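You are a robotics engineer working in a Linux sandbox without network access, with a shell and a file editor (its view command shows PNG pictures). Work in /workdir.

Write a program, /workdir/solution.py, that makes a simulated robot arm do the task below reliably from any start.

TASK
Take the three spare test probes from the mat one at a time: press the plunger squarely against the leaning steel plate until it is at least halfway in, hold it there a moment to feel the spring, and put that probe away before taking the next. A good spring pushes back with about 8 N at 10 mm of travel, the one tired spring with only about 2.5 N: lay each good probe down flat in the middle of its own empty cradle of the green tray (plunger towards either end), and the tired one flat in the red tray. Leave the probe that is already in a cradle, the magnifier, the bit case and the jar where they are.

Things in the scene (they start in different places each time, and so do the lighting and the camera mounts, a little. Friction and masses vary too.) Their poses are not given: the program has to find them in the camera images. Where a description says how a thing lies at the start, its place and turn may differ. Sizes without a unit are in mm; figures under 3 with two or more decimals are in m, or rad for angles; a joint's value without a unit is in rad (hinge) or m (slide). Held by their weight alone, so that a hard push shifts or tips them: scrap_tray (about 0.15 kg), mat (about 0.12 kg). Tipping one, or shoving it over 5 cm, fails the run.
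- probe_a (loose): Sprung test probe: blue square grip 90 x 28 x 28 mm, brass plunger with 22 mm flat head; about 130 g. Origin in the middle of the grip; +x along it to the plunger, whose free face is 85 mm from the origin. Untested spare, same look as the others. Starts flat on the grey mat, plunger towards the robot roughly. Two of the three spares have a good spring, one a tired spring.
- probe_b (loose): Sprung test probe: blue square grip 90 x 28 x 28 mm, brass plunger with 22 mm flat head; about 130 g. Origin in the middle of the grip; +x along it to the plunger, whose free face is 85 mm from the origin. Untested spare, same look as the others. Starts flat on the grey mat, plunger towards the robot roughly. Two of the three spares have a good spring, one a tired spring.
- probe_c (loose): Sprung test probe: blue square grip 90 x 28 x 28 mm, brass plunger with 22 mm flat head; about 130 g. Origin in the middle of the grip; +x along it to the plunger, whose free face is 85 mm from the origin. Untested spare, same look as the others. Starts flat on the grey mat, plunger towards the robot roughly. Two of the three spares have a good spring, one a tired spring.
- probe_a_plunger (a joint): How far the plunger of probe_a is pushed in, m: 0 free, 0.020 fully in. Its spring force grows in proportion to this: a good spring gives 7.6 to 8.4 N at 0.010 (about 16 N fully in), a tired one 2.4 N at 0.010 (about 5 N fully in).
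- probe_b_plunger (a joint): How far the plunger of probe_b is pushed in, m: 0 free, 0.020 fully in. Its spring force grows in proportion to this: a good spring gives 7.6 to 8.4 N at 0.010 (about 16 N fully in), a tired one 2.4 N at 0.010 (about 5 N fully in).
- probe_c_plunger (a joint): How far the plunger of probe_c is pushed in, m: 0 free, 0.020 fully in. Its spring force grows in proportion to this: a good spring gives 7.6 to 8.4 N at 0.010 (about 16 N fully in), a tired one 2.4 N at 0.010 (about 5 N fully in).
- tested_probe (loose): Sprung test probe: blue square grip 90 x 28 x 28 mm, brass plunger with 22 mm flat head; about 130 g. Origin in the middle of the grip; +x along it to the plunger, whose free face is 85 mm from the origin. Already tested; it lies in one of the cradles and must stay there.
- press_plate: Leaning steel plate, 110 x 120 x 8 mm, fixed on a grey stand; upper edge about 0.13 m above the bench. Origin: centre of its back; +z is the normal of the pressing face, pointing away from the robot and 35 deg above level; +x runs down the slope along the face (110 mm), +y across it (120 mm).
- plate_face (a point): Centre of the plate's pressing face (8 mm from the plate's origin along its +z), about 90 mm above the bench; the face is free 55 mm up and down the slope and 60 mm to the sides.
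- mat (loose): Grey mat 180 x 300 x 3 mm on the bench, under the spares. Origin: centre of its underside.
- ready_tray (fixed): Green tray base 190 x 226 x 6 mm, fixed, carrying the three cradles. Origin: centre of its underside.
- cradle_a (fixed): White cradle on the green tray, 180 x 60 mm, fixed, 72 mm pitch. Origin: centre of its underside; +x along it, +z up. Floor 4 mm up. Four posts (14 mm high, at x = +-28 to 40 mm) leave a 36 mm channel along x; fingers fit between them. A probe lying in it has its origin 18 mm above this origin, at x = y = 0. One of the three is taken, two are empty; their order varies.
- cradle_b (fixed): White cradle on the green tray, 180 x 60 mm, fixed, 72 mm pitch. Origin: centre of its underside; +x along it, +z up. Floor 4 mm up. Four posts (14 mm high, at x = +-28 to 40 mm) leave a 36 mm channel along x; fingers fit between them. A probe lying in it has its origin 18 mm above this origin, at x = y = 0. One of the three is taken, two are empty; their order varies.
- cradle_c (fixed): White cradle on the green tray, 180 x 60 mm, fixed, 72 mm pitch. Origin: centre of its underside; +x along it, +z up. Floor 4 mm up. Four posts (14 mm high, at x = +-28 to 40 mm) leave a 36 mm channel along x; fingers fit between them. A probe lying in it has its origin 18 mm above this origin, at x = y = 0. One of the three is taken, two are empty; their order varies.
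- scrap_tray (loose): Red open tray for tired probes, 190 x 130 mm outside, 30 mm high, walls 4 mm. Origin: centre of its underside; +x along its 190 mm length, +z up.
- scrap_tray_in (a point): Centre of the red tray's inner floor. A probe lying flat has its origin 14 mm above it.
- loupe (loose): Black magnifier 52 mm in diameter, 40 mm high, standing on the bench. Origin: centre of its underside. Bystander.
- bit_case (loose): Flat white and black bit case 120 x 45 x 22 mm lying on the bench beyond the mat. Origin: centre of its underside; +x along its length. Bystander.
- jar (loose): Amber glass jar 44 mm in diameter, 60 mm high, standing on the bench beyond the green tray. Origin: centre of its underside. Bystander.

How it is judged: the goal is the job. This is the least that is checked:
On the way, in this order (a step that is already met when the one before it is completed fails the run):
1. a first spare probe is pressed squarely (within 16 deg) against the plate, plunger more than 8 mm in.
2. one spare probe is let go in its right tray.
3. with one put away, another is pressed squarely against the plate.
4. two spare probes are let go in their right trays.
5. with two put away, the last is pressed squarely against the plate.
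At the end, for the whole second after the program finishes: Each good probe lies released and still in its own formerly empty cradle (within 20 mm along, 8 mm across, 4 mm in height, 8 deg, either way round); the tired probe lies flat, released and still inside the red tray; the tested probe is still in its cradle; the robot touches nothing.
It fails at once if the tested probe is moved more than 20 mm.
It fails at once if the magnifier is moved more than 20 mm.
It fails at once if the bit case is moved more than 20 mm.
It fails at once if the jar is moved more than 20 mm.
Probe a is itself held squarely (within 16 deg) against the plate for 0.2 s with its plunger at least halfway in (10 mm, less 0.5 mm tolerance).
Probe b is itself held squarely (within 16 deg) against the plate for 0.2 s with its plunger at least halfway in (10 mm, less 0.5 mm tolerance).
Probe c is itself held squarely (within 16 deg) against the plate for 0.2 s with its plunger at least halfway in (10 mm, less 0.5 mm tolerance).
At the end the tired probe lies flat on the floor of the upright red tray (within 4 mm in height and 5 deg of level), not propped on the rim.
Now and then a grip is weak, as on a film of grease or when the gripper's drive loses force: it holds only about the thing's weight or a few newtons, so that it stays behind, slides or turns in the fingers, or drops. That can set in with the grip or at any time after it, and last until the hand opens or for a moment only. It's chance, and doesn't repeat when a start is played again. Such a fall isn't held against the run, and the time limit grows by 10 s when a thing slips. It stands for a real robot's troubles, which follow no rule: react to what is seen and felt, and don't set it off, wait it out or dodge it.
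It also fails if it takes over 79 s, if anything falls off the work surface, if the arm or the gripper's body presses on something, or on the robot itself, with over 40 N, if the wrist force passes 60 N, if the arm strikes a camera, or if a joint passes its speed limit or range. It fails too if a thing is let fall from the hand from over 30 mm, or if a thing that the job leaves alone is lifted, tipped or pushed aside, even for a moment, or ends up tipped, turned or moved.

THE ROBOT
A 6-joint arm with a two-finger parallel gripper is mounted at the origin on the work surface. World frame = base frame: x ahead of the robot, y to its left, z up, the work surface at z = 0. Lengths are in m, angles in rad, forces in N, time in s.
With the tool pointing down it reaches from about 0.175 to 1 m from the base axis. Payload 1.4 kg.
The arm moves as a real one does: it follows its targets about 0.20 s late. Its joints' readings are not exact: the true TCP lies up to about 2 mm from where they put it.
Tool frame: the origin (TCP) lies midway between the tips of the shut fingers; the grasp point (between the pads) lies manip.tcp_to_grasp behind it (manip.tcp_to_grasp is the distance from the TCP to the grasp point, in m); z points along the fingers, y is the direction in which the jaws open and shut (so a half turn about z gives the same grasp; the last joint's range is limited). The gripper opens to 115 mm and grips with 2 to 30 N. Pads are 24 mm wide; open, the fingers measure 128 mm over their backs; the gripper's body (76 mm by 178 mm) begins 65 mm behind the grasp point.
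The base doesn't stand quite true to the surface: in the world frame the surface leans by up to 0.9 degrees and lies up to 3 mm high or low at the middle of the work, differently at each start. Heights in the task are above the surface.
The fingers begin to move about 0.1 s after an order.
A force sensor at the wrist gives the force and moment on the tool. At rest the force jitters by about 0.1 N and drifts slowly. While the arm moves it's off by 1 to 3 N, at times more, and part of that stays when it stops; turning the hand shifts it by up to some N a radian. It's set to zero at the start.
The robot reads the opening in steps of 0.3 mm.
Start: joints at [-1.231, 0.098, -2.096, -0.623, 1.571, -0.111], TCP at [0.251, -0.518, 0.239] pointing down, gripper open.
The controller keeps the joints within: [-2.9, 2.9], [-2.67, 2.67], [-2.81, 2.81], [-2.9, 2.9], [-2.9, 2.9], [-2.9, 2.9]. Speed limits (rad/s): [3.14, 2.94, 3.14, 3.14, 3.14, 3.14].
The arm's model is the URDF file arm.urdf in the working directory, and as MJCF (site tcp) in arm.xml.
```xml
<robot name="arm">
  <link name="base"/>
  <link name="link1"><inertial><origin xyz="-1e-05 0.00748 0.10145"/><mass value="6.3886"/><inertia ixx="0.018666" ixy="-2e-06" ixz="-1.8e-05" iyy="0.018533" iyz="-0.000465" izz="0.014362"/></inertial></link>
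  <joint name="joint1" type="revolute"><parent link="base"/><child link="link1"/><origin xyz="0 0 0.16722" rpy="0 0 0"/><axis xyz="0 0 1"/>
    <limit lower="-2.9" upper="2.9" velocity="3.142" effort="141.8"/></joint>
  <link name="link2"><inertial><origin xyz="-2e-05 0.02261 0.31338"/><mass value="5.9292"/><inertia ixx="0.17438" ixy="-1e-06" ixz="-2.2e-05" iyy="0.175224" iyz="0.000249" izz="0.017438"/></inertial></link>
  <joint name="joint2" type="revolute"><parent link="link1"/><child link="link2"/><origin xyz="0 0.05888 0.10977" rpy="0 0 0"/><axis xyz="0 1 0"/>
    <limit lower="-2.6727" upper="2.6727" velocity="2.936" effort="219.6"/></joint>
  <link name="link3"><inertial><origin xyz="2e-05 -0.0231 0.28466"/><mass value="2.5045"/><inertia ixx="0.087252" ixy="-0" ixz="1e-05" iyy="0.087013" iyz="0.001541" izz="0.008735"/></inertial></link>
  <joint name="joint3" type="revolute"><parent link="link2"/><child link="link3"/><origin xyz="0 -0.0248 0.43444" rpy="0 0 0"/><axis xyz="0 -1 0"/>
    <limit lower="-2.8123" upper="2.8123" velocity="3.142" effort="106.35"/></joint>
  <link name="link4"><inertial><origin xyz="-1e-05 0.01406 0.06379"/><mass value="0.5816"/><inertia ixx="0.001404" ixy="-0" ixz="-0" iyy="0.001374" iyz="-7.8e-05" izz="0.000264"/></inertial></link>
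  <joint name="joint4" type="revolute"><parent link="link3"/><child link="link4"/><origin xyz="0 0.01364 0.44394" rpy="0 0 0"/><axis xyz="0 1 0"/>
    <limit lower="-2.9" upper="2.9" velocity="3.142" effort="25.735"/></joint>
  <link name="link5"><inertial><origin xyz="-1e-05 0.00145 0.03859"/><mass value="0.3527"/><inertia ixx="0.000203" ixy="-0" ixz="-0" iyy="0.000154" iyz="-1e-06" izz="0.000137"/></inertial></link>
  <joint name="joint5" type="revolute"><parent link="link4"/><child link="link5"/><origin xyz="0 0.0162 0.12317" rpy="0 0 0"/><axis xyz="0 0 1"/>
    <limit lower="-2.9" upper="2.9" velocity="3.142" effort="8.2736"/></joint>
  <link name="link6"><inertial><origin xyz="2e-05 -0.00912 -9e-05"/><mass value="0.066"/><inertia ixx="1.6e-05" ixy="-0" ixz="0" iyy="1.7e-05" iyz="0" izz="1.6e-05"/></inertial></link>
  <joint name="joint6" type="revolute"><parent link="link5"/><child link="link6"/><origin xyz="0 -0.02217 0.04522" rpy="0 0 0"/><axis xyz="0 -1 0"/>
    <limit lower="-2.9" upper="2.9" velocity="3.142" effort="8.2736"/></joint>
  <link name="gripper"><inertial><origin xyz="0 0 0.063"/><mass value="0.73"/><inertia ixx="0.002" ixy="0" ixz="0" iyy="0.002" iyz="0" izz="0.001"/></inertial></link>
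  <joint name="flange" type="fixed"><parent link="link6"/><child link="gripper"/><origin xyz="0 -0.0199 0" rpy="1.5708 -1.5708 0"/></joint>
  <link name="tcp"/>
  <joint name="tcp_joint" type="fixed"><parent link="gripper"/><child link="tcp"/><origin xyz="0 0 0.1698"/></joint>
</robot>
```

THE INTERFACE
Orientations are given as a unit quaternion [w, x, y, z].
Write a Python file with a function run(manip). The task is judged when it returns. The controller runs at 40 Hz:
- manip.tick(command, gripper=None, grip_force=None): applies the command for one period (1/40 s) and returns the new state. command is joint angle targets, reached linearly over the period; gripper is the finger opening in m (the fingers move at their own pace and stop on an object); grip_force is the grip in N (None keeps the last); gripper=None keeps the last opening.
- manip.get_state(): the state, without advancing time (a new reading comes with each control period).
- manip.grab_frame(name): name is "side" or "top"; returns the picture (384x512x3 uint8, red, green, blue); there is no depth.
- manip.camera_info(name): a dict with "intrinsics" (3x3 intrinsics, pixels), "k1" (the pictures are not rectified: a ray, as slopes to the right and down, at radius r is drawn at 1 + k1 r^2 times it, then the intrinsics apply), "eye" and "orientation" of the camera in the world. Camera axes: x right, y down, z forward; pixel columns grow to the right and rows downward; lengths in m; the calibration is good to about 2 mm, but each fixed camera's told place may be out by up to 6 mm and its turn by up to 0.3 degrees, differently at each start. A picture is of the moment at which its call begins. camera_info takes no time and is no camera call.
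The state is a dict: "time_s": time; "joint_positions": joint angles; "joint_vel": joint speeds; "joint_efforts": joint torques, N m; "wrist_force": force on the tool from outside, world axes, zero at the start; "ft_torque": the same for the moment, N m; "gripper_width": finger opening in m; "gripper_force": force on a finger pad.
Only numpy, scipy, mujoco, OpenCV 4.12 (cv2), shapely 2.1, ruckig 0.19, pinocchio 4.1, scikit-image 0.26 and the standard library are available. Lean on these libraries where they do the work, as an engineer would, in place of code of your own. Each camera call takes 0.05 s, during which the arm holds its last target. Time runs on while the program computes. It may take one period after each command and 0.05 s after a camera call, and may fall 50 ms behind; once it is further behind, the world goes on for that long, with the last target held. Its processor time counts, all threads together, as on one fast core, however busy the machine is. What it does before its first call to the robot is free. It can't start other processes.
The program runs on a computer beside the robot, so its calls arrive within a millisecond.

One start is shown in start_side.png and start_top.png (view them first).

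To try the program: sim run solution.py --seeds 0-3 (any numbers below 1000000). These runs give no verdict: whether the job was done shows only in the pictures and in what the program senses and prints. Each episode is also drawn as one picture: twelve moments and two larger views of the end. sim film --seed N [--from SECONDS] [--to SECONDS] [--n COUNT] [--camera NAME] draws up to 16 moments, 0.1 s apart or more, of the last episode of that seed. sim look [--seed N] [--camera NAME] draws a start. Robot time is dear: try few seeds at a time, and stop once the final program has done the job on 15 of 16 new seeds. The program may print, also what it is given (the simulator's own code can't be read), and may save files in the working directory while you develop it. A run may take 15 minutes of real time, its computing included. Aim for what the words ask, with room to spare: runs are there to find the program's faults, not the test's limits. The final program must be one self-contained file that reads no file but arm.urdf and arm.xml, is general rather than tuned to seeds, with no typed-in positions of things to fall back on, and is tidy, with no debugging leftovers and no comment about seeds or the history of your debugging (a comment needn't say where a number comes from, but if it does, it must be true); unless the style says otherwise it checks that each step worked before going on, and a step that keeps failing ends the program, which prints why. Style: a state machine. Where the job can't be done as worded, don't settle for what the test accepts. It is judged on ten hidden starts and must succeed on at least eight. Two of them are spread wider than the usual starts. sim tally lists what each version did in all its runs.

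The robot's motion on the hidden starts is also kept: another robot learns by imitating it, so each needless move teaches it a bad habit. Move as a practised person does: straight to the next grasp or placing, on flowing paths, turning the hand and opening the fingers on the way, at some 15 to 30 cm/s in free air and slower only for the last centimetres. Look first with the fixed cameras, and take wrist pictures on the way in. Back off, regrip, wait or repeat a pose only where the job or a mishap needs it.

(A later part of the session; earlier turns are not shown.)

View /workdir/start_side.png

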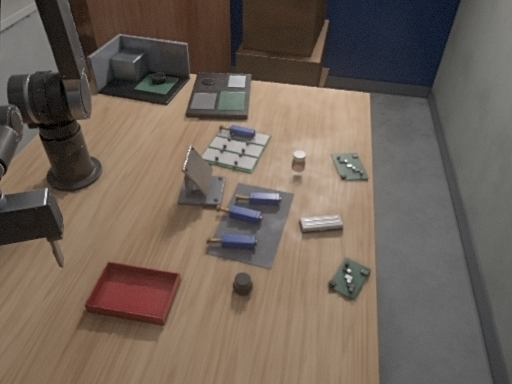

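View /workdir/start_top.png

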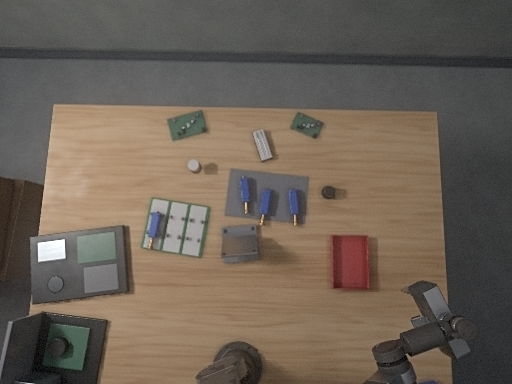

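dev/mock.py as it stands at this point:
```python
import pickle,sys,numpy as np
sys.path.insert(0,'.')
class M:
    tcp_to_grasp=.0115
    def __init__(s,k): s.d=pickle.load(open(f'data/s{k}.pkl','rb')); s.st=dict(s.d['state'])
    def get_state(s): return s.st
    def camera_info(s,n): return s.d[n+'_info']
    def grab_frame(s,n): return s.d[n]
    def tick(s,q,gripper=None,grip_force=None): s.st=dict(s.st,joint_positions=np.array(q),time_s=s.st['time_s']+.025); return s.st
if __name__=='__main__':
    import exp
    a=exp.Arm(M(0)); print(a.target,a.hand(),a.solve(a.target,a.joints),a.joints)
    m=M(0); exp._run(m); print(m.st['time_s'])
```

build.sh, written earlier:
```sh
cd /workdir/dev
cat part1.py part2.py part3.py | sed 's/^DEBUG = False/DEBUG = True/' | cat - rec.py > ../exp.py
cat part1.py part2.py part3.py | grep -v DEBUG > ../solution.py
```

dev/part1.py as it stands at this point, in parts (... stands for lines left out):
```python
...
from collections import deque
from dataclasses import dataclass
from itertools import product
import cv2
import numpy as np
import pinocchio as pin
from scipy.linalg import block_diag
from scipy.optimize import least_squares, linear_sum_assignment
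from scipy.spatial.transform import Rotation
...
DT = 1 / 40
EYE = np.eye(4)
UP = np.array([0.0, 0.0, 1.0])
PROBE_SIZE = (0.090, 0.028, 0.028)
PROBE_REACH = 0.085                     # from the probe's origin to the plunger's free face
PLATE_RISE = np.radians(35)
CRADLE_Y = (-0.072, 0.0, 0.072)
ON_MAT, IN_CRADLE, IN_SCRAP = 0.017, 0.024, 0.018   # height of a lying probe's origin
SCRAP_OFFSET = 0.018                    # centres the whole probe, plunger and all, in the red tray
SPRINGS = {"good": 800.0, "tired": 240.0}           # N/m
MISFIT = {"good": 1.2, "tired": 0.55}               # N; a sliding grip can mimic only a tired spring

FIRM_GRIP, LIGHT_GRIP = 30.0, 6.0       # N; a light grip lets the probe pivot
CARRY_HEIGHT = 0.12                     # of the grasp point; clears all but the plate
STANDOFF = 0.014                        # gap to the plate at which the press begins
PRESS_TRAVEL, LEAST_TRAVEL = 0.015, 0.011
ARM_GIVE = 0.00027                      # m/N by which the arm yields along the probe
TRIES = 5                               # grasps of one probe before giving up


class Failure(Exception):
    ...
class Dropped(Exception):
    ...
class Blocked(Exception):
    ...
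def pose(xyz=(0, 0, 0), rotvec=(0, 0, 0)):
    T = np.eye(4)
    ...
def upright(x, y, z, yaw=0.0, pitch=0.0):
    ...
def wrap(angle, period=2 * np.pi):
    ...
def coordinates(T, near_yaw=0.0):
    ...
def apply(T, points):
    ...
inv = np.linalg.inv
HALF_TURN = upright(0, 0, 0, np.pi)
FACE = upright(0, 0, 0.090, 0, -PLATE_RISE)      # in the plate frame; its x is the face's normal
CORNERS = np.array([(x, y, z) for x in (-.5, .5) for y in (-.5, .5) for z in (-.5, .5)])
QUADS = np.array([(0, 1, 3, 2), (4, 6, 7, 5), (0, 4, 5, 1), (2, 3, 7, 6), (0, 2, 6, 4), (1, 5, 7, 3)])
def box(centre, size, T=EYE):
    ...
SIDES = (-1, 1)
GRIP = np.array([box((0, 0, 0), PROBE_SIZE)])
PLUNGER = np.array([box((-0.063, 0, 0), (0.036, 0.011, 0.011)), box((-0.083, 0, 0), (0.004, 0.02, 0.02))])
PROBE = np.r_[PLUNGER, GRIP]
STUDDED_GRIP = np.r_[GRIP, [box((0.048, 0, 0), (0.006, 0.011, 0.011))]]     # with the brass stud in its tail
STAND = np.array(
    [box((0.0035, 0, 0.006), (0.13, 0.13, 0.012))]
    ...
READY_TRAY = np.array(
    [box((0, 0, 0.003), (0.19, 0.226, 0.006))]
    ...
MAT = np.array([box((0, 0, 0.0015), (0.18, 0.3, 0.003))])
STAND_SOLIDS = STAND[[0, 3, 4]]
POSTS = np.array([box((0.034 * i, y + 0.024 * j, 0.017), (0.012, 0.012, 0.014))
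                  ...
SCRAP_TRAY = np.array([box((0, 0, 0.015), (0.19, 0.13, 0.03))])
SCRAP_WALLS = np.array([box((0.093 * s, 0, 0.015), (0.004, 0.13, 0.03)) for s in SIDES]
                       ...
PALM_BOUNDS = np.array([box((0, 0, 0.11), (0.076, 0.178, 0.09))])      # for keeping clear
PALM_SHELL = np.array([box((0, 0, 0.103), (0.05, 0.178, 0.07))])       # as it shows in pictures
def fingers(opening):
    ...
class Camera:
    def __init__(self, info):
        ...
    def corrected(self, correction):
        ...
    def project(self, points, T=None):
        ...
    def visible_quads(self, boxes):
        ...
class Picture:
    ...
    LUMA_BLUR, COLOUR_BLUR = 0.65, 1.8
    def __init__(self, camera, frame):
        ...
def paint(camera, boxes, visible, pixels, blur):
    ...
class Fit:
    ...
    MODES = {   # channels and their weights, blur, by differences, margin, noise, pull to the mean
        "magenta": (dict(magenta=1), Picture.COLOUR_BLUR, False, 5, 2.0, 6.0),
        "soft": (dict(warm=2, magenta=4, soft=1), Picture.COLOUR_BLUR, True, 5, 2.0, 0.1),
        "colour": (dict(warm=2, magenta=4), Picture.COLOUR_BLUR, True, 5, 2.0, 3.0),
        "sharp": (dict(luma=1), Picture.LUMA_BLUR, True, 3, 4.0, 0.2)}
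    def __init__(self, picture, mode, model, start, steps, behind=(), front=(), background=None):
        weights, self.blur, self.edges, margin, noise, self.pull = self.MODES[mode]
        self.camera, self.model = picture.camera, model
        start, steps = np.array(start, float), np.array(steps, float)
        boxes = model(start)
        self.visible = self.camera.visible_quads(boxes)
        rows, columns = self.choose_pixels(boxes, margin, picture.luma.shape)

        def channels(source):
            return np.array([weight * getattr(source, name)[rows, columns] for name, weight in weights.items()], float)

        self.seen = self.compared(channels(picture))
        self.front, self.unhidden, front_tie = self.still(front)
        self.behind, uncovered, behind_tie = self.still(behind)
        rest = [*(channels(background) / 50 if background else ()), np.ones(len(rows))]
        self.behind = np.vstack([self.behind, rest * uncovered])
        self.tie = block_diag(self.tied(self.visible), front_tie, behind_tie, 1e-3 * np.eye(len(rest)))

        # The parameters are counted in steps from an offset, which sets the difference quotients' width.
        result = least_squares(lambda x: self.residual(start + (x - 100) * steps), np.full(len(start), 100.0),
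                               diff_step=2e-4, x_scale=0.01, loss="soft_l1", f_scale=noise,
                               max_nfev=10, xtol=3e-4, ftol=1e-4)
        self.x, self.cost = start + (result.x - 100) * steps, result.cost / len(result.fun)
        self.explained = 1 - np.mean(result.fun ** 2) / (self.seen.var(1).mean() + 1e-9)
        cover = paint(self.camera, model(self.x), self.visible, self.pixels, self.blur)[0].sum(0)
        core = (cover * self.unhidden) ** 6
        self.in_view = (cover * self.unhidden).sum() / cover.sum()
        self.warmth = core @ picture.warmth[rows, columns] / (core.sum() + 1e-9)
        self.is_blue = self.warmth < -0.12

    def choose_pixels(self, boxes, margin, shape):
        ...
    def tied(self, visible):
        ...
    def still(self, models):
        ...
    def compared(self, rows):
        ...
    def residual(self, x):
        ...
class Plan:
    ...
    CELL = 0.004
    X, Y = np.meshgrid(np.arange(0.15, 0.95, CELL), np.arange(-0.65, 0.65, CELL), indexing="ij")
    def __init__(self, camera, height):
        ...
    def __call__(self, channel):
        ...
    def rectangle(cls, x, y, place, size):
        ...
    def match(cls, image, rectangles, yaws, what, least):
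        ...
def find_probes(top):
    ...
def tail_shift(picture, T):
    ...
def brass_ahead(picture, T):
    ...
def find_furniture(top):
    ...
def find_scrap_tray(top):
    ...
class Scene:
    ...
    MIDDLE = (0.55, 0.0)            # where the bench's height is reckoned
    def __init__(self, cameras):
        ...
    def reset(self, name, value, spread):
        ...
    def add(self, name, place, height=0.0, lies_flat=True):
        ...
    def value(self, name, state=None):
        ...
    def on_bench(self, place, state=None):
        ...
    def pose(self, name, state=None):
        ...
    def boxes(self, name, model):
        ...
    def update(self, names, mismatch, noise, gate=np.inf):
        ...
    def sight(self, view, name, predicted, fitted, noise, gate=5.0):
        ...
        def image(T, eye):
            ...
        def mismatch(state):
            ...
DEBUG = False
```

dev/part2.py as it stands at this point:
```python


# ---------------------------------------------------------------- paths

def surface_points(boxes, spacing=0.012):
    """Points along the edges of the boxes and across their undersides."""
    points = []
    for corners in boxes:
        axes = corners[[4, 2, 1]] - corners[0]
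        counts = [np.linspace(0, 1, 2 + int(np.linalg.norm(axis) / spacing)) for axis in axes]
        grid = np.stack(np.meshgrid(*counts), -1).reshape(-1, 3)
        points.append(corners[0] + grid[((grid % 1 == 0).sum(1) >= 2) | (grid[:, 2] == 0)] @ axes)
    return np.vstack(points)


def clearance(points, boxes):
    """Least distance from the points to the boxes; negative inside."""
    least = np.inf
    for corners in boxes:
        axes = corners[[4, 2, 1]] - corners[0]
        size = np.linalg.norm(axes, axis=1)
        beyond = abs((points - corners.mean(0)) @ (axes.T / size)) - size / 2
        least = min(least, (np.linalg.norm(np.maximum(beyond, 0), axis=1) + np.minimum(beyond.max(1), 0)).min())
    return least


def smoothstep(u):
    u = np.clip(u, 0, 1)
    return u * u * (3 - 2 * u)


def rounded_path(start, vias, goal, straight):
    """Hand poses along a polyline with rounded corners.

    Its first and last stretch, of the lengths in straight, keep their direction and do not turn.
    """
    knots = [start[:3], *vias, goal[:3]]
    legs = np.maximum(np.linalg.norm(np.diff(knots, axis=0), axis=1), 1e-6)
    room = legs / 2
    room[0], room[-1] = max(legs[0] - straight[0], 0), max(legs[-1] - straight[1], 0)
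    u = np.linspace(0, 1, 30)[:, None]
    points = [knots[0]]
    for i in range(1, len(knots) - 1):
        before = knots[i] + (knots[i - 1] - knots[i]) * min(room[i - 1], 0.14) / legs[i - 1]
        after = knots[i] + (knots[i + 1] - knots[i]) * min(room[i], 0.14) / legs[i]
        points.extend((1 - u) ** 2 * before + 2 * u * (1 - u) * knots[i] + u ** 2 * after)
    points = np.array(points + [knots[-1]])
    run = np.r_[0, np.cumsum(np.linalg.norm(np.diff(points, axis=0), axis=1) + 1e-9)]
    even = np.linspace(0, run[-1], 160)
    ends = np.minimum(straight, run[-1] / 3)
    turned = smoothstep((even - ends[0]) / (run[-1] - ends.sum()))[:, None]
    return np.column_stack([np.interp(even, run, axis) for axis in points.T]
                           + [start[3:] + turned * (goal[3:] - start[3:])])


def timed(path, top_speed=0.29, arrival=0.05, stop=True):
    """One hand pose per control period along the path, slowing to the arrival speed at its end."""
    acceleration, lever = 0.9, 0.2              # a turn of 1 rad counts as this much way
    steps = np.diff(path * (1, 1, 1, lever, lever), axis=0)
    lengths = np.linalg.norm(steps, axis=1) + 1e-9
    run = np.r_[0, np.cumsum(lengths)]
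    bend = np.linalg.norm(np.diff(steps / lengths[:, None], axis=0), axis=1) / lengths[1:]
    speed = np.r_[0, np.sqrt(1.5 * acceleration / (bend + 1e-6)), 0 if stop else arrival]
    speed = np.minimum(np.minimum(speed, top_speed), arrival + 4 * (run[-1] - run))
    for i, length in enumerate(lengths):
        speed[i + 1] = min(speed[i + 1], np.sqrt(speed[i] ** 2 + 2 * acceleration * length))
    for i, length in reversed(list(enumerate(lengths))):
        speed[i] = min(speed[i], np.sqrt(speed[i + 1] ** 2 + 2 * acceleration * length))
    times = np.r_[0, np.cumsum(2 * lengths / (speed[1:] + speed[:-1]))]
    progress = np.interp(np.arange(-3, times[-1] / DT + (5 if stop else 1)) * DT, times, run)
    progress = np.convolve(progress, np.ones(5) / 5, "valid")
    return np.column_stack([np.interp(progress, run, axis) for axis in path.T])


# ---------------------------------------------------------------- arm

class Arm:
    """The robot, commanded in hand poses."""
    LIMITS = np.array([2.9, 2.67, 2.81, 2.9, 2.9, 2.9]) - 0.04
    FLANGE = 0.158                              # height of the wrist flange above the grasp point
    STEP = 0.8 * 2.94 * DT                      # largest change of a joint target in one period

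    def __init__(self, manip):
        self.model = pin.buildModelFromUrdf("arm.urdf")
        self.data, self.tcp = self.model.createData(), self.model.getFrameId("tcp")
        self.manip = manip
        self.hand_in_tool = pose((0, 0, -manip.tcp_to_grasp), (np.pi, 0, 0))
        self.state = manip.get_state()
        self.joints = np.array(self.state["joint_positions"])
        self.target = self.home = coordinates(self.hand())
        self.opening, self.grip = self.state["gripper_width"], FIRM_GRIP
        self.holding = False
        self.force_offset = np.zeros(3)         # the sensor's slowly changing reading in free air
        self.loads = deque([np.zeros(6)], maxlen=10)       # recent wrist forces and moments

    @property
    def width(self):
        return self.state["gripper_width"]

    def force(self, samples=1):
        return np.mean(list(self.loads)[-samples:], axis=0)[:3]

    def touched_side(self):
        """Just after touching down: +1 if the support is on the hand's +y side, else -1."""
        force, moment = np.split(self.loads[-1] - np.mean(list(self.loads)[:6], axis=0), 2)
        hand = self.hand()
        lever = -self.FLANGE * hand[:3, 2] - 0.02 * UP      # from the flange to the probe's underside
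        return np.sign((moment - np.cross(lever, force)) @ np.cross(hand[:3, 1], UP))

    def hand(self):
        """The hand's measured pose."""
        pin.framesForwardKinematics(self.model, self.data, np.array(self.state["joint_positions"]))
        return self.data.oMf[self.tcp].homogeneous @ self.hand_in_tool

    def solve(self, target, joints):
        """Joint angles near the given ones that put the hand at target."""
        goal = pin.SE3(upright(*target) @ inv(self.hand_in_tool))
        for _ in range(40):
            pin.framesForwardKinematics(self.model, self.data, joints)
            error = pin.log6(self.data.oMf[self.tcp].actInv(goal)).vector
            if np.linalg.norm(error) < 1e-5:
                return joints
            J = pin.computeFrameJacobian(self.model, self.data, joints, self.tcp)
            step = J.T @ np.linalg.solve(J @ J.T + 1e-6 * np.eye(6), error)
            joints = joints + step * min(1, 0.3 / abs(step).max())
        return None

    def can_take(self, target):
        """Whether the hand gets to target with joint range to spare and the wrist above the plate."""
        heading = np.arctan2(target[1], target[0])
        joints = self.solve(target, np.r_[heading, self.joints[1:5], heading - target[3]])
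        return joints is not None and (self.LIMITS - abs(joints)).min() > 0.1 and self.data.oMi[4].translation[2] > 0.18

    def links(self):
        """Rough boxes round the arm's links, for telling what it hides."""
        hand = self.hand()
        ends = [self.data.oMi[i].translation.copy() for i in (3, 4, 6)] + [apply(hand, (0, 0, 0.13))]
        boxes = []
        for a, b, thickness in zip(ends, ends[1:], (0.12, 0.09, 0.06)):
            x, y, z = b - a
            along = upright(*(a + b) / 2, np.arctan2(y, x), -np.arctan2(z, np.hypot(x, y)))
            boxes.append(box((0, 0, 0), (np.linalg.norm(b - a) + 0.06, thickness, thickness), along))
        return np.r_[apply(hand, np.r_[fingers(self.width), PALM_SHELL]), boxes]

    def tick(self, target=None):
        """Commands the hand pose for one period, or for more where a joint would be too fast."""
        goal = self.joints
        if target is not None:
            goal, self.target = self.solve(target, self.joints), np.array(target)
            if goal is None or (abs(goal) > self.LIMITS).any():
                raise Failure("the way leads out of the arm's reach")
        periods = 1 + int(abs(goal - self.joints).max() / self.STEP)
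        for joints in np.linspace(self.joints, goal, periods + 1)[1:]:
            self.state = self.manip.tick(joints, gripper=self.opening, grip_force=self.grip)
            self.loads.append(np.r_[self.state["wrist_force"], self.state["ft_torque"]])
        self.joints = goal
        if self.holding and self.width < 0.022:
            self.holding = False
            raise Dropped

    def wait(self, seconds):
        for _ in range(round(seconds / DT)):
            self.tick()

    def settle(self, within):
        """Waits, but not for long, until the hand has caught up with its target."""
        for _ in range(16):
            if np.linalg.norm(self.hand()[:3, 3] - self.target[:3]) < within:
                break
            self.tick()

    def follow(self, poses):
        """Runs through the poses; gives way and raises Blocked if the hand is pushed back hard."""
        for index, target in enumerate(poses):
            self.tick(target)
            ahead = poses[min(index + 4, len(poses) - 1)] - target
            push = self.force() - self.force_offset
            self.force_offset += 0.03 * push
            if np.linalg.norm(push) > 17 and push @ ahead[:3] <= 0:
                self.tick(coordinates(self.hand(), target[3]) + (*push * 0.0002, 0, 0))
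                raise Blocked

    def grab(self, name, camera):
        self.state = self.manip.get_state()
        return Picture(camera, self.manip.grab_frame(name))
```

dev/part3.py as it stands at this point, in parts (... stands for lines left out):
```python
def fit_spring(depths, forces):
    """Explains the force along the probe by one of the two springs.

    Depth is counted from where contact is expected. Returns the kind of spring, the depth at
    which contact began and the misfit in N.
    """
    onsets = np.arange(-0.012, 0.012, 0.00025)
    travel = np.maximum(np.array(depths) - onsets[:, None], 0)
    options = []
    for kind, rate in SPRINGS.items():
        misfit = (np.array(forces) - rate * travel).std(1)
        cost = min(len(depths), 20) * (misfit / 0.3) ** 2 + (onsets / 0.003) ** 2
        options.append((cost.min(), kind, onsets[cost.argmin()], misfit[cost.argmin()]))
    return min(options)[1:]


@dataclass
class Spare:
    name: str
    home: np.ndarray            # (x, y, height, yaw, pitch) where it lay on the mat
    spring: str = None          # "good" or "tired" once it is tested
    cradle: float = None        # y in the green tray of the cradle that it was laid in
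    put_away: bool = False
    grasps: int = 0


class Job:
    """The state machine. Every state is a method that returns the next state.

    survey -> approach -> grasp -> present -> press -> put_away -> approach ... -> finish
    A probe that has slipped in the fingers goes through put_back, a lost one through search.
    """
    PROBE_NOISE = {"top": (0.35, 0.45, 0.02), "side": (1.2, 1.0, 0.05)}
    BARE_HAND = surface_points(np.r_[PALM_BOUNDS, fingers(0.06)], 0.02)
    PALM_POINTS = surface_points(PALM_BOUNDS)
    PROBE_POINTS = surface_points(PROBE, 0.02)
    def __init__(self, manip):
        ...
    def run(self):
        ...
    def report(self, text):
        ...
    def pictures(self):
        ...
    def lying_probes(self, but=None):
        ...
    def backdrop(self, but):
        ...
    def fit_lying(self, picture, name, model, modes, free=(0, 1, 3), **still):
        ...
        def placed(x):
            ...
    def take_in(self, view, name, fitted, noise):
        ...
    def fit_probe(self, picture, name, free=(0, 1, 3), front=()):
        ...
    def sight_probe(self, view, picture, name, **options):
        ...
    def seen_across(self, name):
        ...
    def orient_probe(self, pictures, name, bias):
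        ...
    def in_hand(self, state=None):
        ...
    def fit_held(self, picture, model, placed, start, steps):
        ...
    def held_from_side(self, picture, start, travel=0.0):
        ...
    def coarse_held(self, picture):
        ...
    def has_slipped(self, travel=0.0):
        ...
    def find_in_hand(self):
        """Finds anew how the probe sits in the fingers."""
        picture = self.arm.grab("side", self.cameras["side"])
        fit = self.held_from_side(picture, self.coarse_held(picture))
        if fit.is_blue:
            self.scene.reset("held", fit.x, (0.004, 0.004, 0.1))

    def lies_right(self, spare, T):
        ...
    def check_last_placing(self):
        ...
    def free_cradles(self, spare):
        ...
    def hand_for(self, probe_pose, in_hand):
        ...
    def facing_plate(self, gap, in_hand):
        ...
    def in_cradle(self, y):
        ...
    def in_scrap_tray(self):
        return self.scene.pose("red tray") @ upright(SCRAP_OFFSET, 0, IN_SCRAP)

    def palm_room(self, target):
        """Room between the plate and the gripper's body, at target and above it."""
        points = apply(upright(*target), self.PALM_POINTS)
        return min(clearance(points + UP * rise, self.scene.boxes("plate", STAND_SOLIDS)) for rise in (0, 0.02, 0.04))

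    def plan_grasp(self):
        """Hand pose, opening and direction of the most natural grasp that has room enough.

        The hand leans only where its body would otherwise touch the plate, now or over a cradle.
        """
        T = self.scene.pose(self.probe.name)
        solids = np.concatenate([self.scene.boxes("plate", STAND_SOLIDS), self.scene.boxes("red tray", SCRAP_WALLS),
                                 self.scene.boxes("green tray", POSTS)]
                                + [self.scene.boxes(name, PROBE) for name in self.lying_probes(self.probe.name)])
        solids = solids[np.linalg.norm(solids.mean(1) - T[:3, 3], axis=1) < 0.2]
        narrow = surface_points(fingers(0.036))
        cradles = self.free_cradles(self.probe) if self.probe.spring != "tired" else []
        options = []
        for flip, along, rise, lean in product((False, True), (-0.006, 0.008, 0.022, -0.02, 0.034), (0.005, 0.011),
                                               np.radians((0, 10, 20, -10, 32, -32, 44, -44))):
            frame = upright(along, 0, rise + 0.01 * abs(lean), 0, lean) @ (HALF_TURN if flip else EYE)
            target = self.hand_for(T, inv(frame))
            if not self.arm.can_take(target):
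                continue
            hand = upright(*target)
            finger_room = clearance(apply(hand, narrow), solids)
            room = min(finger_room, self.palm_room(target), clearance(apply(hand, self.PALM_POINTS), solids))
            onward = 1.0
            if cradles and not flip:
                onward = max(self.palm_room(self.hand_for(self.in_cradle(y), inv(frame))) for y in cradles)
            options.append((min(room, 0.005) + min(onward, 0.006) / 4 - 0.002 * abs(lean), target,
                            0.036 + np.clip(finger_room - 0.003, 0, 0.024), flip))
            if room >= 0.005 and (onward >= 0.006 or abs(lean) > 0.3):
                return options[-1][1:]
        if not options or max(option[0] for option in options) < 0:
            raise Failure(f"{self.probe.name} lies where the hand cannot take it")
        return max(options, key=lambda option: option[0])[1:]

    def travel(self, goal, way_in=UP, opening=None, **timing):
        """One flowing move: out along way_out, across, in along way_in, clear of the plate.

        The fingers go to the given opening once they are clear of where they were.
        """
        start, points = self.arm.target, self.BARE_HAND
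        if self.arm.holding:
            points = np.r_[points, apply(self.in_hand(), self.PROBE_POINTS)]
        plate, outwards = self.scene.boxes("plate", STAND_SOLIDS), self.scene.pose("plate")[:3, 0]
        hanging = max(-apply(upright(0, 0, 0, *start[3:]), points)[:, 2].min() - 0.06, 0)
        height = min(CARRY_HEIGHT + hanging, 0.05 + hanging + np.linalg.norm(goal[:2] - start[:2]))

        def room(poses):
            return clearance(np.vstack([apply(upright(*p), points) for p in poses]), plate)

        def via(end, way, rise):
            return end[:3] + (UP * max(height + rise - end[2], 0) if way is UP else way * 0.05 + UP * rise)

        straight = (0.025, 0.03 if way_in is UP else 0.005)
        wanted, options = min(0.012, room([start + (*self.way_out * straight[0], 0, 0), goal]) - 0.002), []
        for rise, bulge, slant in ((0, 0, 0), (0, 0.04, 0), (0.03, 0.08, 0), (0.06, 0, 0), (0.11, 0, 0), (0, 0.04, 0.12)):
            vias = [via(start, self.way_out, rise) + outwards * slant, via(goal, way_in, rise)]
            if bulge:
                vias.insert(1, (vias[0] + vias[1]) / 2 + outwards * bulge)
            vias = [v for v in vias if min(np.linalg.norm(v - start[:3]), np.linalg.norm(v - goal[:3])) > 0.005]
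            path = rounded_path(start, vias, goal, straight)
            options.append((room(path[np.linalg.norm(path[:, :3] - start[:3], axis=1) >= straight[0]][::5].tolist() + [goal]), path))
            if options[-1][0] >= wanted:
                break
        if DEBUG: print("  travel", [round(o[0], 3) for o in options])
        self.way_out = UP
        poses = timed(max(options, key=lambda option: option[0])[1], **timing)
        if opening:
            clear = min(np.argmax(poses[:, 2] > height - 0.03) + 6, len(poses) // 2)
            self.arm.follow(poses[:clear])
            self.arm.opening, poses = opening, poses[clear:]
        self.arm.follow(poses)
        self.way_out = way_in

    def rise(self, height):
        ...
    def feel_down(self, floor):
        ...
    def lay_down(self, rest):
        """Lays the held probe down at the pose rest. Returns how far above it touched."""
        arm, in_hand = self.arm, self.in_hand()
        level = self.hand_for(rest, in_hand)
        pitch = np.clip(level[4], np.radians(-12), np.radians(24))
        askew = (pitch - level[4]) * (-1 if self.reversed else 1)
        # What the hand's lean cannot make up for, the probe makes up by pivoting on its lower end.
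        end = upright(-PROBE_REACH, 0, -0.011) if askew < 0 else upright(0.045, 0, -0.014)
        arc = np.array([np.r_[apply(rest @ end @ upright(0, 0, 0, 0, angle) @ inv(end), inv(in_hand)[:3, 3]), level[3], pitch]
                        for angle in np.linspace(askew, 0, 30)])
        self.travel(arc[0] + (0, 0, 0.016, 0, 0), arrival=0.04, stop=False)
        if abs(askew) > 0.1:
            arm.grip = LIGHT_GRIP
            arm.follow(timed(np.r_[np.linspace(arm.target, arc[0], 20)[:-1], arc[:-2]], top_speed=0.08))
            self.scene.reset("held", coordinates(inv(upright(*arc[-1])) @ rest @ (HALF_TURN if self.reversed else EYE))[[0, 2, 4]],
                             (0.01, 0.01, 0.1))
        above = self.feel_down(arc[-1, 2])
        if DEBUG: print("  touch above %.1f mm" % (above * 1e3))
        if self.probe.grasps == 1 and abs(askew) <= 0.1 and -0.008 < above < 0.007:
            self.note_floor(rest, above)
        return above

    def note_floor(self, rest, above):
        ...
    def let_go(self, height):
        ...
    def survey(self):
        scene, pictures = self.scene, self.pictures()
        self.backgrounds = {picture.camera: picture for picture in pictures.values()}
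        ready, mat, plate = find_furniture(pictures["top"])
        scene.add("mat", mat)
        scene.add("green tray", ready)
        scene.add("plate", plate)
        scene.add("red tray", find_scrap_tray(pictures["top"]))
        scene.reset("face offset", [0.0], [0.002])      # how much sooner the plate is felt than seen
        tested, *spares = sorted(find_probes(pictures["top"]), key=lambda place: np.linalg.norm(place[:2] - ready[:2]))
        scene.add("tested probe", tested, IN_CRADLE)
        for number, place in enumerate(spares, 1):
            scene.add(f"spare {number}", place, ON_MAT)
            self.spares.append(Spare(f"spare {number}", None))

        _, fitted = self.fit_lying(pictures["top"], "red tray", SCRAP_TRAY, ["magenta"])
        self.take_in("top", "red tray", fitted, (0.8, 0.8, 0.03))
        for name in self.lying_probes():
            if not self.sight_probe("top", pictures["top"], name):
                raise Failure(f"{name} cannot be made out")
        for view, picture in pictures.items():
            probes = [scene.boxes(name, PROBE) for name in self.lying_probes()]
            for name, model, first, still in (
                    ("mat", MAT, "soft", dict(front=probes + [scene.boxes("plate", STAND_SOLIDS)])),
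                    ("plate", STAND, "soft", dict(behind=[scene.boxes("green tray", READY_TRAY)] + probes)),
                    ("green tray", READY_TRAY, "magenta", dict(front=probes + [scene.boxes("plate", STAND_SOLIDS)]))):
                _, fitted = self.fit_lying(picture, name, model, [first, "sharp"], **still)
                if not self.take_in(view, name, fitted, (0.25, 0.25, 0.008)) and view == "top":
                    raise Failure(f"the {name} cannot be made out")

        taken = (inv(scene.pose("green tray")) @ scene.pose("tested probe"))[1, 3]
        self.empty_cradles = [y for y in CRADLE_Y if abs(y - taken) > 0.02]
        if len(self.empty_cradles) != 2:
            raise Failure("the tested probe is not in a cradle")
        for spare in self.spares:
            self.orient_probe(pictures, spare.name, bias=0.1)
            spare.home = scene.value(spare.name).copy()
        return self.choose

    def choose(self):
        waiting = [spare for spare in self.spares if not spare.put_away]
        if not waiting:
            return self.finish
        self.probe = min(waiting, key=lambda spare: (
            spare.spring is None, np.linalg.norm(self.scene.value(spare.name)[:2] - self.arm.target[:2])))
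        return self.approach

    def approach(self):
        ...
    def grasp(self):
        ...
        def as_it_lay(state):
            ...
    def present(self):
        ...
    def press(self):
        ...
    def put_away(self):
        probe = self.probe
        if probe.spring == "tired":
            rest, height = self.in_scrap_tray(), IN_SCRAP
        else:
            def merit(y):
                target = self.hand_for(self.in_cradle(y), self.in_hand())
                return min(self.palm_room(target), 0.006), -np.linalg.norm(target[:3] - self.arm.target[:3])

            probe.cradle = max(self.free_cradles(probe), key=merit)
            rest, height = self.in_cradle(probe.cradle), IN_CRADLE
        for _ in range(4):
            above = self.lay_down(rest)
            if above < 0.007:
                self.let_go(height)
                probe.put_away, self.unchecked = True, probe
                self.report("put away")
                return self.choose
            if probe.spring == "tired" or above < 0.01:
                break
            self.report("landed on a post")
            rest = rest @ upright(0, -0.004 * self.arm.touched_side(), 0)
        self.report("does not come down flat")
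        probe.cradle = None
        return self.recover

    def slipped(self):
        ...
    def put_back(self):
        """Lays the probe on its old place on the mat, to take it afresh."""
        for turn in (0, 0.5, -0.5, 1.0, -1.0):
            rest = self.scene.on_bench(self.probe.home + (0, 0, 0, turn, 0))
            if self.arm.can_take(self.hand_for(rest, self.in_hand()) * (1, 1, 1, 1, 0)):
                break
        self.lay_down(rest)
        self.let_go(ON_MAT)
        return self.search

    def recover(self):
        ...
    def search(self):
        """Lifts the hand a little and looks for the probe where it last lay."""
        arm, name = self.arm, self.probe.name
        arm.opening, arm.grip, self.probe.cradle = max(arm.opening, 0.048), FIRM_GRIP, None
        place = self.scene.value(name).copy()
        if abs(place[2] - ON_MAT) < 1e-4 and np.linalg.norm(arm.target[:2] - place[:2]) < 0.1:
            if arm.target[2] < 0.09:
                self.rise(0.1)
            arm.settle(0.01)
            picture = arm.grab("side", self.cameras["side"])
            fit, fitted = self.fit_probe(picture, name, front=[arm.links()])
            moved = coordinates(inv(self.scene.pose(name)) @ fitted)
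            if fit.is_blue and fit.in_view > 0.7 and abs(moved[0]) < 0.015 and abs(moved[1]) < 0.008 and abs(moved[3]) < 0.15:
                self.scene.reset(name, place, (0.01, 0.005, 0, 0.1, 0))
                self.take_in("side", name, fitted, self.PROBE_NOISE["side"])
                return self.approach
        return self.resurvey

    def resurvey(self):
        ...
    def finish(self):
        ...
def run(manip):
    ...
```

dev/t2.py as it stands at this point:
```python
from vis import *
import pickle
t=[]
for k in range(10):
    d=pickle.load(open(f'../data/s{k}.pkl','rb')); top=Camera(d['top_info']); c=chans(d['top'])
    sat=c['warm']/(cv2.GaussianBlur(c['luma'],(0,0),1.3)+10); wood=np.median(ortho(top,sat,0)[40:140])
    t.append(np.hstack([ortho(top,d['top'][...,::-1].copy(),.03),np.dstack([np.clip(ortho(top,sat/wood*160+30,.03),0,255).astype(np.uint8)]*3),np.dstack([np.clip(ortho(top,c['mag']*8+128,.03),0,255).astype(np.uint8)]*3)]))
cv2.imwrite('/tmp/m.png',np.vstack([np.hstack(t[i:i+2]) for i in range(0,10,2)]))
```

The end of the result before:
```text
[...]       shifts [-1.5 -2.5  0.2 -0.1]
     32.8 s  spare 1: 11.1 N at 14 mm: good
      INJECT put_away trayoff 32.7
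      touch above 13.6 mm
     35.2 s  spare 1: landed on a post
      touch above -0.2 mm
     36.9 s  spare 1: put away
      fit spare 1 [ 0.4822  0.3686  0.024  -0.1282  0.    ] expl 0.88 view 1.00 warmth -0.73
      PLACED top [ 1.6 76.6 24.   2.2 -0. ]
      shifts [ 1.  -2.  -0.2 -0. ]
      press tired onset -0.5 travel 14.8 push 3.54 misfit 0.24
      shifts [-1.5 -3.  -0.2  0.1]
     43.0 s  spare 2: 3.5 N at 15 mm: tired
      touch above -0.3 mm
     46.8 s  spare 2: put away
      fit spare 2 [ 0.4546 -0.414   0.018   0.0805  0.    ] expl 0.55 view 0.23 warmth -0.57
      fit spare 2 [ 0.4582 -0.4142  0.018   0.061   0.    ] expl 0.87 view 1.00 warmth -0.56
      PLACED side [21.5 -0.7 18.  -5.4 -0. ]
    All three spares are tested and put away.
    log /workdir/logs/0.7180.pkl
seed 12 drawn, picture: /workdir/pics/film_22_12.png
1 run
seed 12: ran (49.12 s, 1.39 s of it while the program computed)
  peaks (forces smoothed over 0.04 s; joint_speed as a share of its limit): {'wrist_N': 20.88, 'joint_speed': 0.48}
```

```bash
cd /workdir/dev; python3 - <<'E'
s=open('part1.py').read()
s=s.replace("self.x, self.cost = start + (result.x - 100) * steps, result.cost / len(result.fun)","self.x = start + (result.x - 100) * steps").replace("(self.seen.var(1).mean() + 1e-9)\n","(self.seen.var(1).mean() + 1e-9)  # DEBUG\n")
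open('part1.py','w').write(s)
s=open('part2.py').read()
s=s.replace('''        return joints is not None and (self.LIMITS - abs(joints)).min() > 0.1 and self.data.oMi[4].translation[2] > 0.18
''','''        if joints is None or (self.LIMITS - abs(joints)).min() < 0.1:
            return False
        wrist = self.data.oMi[4].translation
        return wrist[2] > 0.19 and np.hypot(*wrist[:2]) > 0.19
''').replace('"""Whether the hand gets to target with joint range to spare and the wrist above the plate."""','"""Whether the hand gets to target with joint range to spare, the wrist clear of plate and base."""')
open('part2.py','w').write(s)
s=open('part3.py').read()
def rep(a,b,c):
    global s
    i=s.index(a); j=s.index(b,i); s=s[:i]+c+s[j:]
s=s.replace('''        fit = self.held_from_side(picture, self.coarse_held(picture))
        if fit.is_blue:
            self.scene.reset("held", fit.x, (0.004, 0.004, 0.1))
''','''        self.scene.reset("held", self.held_from_side(picture, self.coarse_held(picture)).x, (0.004, 0.004, 0.1))
''')
rep('    def plan_grasp','    def travel','''    def plan_grasp(self):
        """Hand pose, opening and direction of the most natural grasp that has room enough.

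        The hand leans only where it needs to: to keep its body off the plate, now or over a
        cradle, or to keep the wrist off the base while pressing.
        """
        scene, T = self.scene, self.scene.pose(self.probe.name)
        solids = np.concatenate([scene.boxes("plate", STAND_SOLIDS), scene.boxes("red tray", SCRAP_WALLS),
                                 scene.boxes("green tray", POSTS)]
                                + [scene.boxes(name, PROBE) for name in self.lying_probes(self.probe.name)])
        solids = solids[np.linalg.norm(solids.mean(1) - T[:3, 3], axis=1) < 0.2]
        cradles = self.free_cradles(self.probe) if self.probe.spring != "tired" else []
        options = []
        for flip, along, rise, lean in product((False, True), (-0.006, 0.008, 0.022, -0.02, 0.034, -0.034, 0.044),
                                               (0.005, 0.011), np.radians((0, 10, 20, -8, 32, -32, 44, -44))):
            in_hand = inv(upright(along, 0, rise + 0.01 * abs(lean), np.pi * flip, lean))
            target = self.hand_for(T, in_hand)
            if not self.arm.can_take(target):
                continue
            hand = upright(*target)
            finger_room = clearance(apply(hand, self.FINGER_POINTS), solids)
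            room = min(finger_room, self.palm_room(target), clearance(apply(hand, self.PALM_POINTS), solids))
            onward = max((self.palm_room(self.hand_for(self.in_cradle(y), in_hand)) for y in cradles), default=1.0)
            suits = flip or abs(lean) > 0.3 or (onward > 0.006 and self.arm.can_take(self.facing_plate(-0.02, in_hand)))
            plan = target, NARROW + np.clip(finger_room - 0.0025, 0, 0.027), flip
            if room > 0.005 and suits:
                return plan
            options.append((min(room, 0.005) - 0.002 * abs(lean) - 0.02 * abs(along) - 0.001 * flip, plan))
        merit, plan = max(options, key=lambda option: option[0], default=(-1, None))
        if merit < -0.003:
            raise Failure(f"{self.probe.name} lies where the hand cannot take it")
        return plan

''')
s=s.replace('    PALM_POINTS =','    FINGER_POINTS = surface_points(fingers(NARROW))\n    PALM_POINTS =')
s=s.replace('np.radians(-12), np.radians(24))','np.radians(-9), np.radians(24))')
rep('        self.probe = min(waiting','        return self.approach','''        self.probe = min(waiting, key=lambda spare: (
            spare is not self.probe, np.linalg.norm(self.scene.value(spare.name)[:2] - self.arm.target[:2])))
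''')
s=s.replace('''            if above < 0.007:
                self.let_go''','''            if above < (0.0105 if probe.spring == "good" else 0.025):
                self.let_go''').replace('if probe.spring == "tired" or above < 0.01:','if above > 0.018:')
s=s.replace('''        self.lay_down(rest)
        self.let_go(ON_MAT)
        return self.search
''','''        dangled = abs(self.scene.value("held")[2]) > 0.5    # then it may have swept other probes aside
        self.lay_down(rest)
        self.let_go(ON_MAT)
        return self.resurvey if dangled else self.search
''')
s=s.replace('''("mat", MAT, "soft", dict''','''("mat", MAT, ["soft", "soft"], dict''').replace('STAND, "soft", dict','STAND, ["soft"], dict').replace('READY_TRAY, "magenta", dict','READY_TRAY, ["magenta"], dict').replace('[first, "sharp"]','first + ["sharp"]')
open('part3.py','w').write(s)
s=open('part1.py').read()
s=s.replace('CARRY_HEIGHT =','NARROW = 0.033                          # least opening with which a probe is approached\nCARRY_HEIGHT =')
open('part1.py','w').write(s)
E
sh build.sh; cd ..; for s in $(seq 300 379); do sim look --seed $s --camera top; done > /dev/null; cat > dev/t19.py <<'E'
import sys,glob,io,contextlib; sys.path[:0]=['.','dev']
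import exp; from exp import *; from mock import M
np.set_printoptions(precision=3,suppress=True,linewidth=200)
info=M(0).d['top_info']; R={}; T=[]
for i in range(2,102):
    im=cv2.imread(f'pics/look_{i}.png'); cam=Camera(info); p=Picture(cam,im[...,::-1]); o=io.StringIO()
    with contextlib.redirect_stdout(o): r,m,pl=find_furniture(p); s=find_scrap_tray(p); pr=find_probes(p)
    for l in o.getvalue().splitlines(): w=l.split('[')[0].split(); R.setdefault(' '.join(w[:-1]),[]).append(float(w[-1]))
    R.setdefault('platepos',[]).append(pl); R.setdefault('traypos',[]).append(r);R.setdefault('redpos',[]).append(s)
    im=im.copy()
    for x,mod in [(r,READY_TRAY[:1]),(m,MAT),(pl,STAND[:1]),(s,SCRAP_TRAY)]+[(q,GRIP+(0,0,.017)) for q in pr]:
        cv2.polylines(im,[np.int32(np.round(cam.project(apply(upright(x[0],x[1],0,x[2]),mod[0][QUADS[5]]))))],True,(0,255,255))
    T.append((R['plate'][-1],im[110:310,100:420]))
for k,v in R.items(): print(k,np.min(v,0),np.max(v,0))
T.sort(key=lambda t:t[0]); T=[t[1] for t in T[:24]]
cv2.imwrite('/tmp/m.png',np.vstack([np.hstack(T[i:i+6]) for i in range(0,24,6)]))
exp.DEBUG=False
a=Arm(M(0))
for x in(.34,.37,.4,.44):
  for y,yaw in((0,0),(.1,-.4),(.1,.4),(-.05,.4)):
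    o=[]
    for lean in(0,.175,.35):
        t=coordinates(upright(x,y,0,yaw)@FACE@upright(.065,0,0)@upright(-.006,0,.005,0,lean)); h=np.arctan2(t[1],t[0]); q=a.solve(t,np.r_[h,a.joints[1:5],h-t[3]]); w=a.data.oMi[4].translation
        o+=[a.can_take(t),q[2].round(2),q[3].round(2),np.hypot(*w[:2]).round(3),w[2].round(3),'|']
    print(x,y,yaw,*o)
E
OMP_NUM_THREADS=1 python3 dev/t19.py
```

View /tmp/m.png

```text
Traceback (most recent call last):
  File "/workdir/dev/t19.py", line 7, in <module>
    with contextlib.redirect_stdout(o): r,m,pl=find_furniture(p); s=find_scrap_tray(p); pr=find_probes(p)
                                                                                           ~~~~~~~~~~~^^^
  File "/workdir/exp.py", line 314, in find_probes
    found.append(Plan.match(blue, [(0, 0, 0.09, 0.028, 1.3), (0, 0, 0.114, 0.056, -0.3)],
                 ~~~~~~~~~~^^^^^^^^^^^^^^^^^^^^^^^^^^^^^^^^^^^^^^^^^^^^^^^^^^^^^^^^^^^^^^
  File "/workdir/exp.py", line 304, in match
    raise Failure(f"the {what} is not to be seen")
exp.Failure: the probe is not to be seen
```

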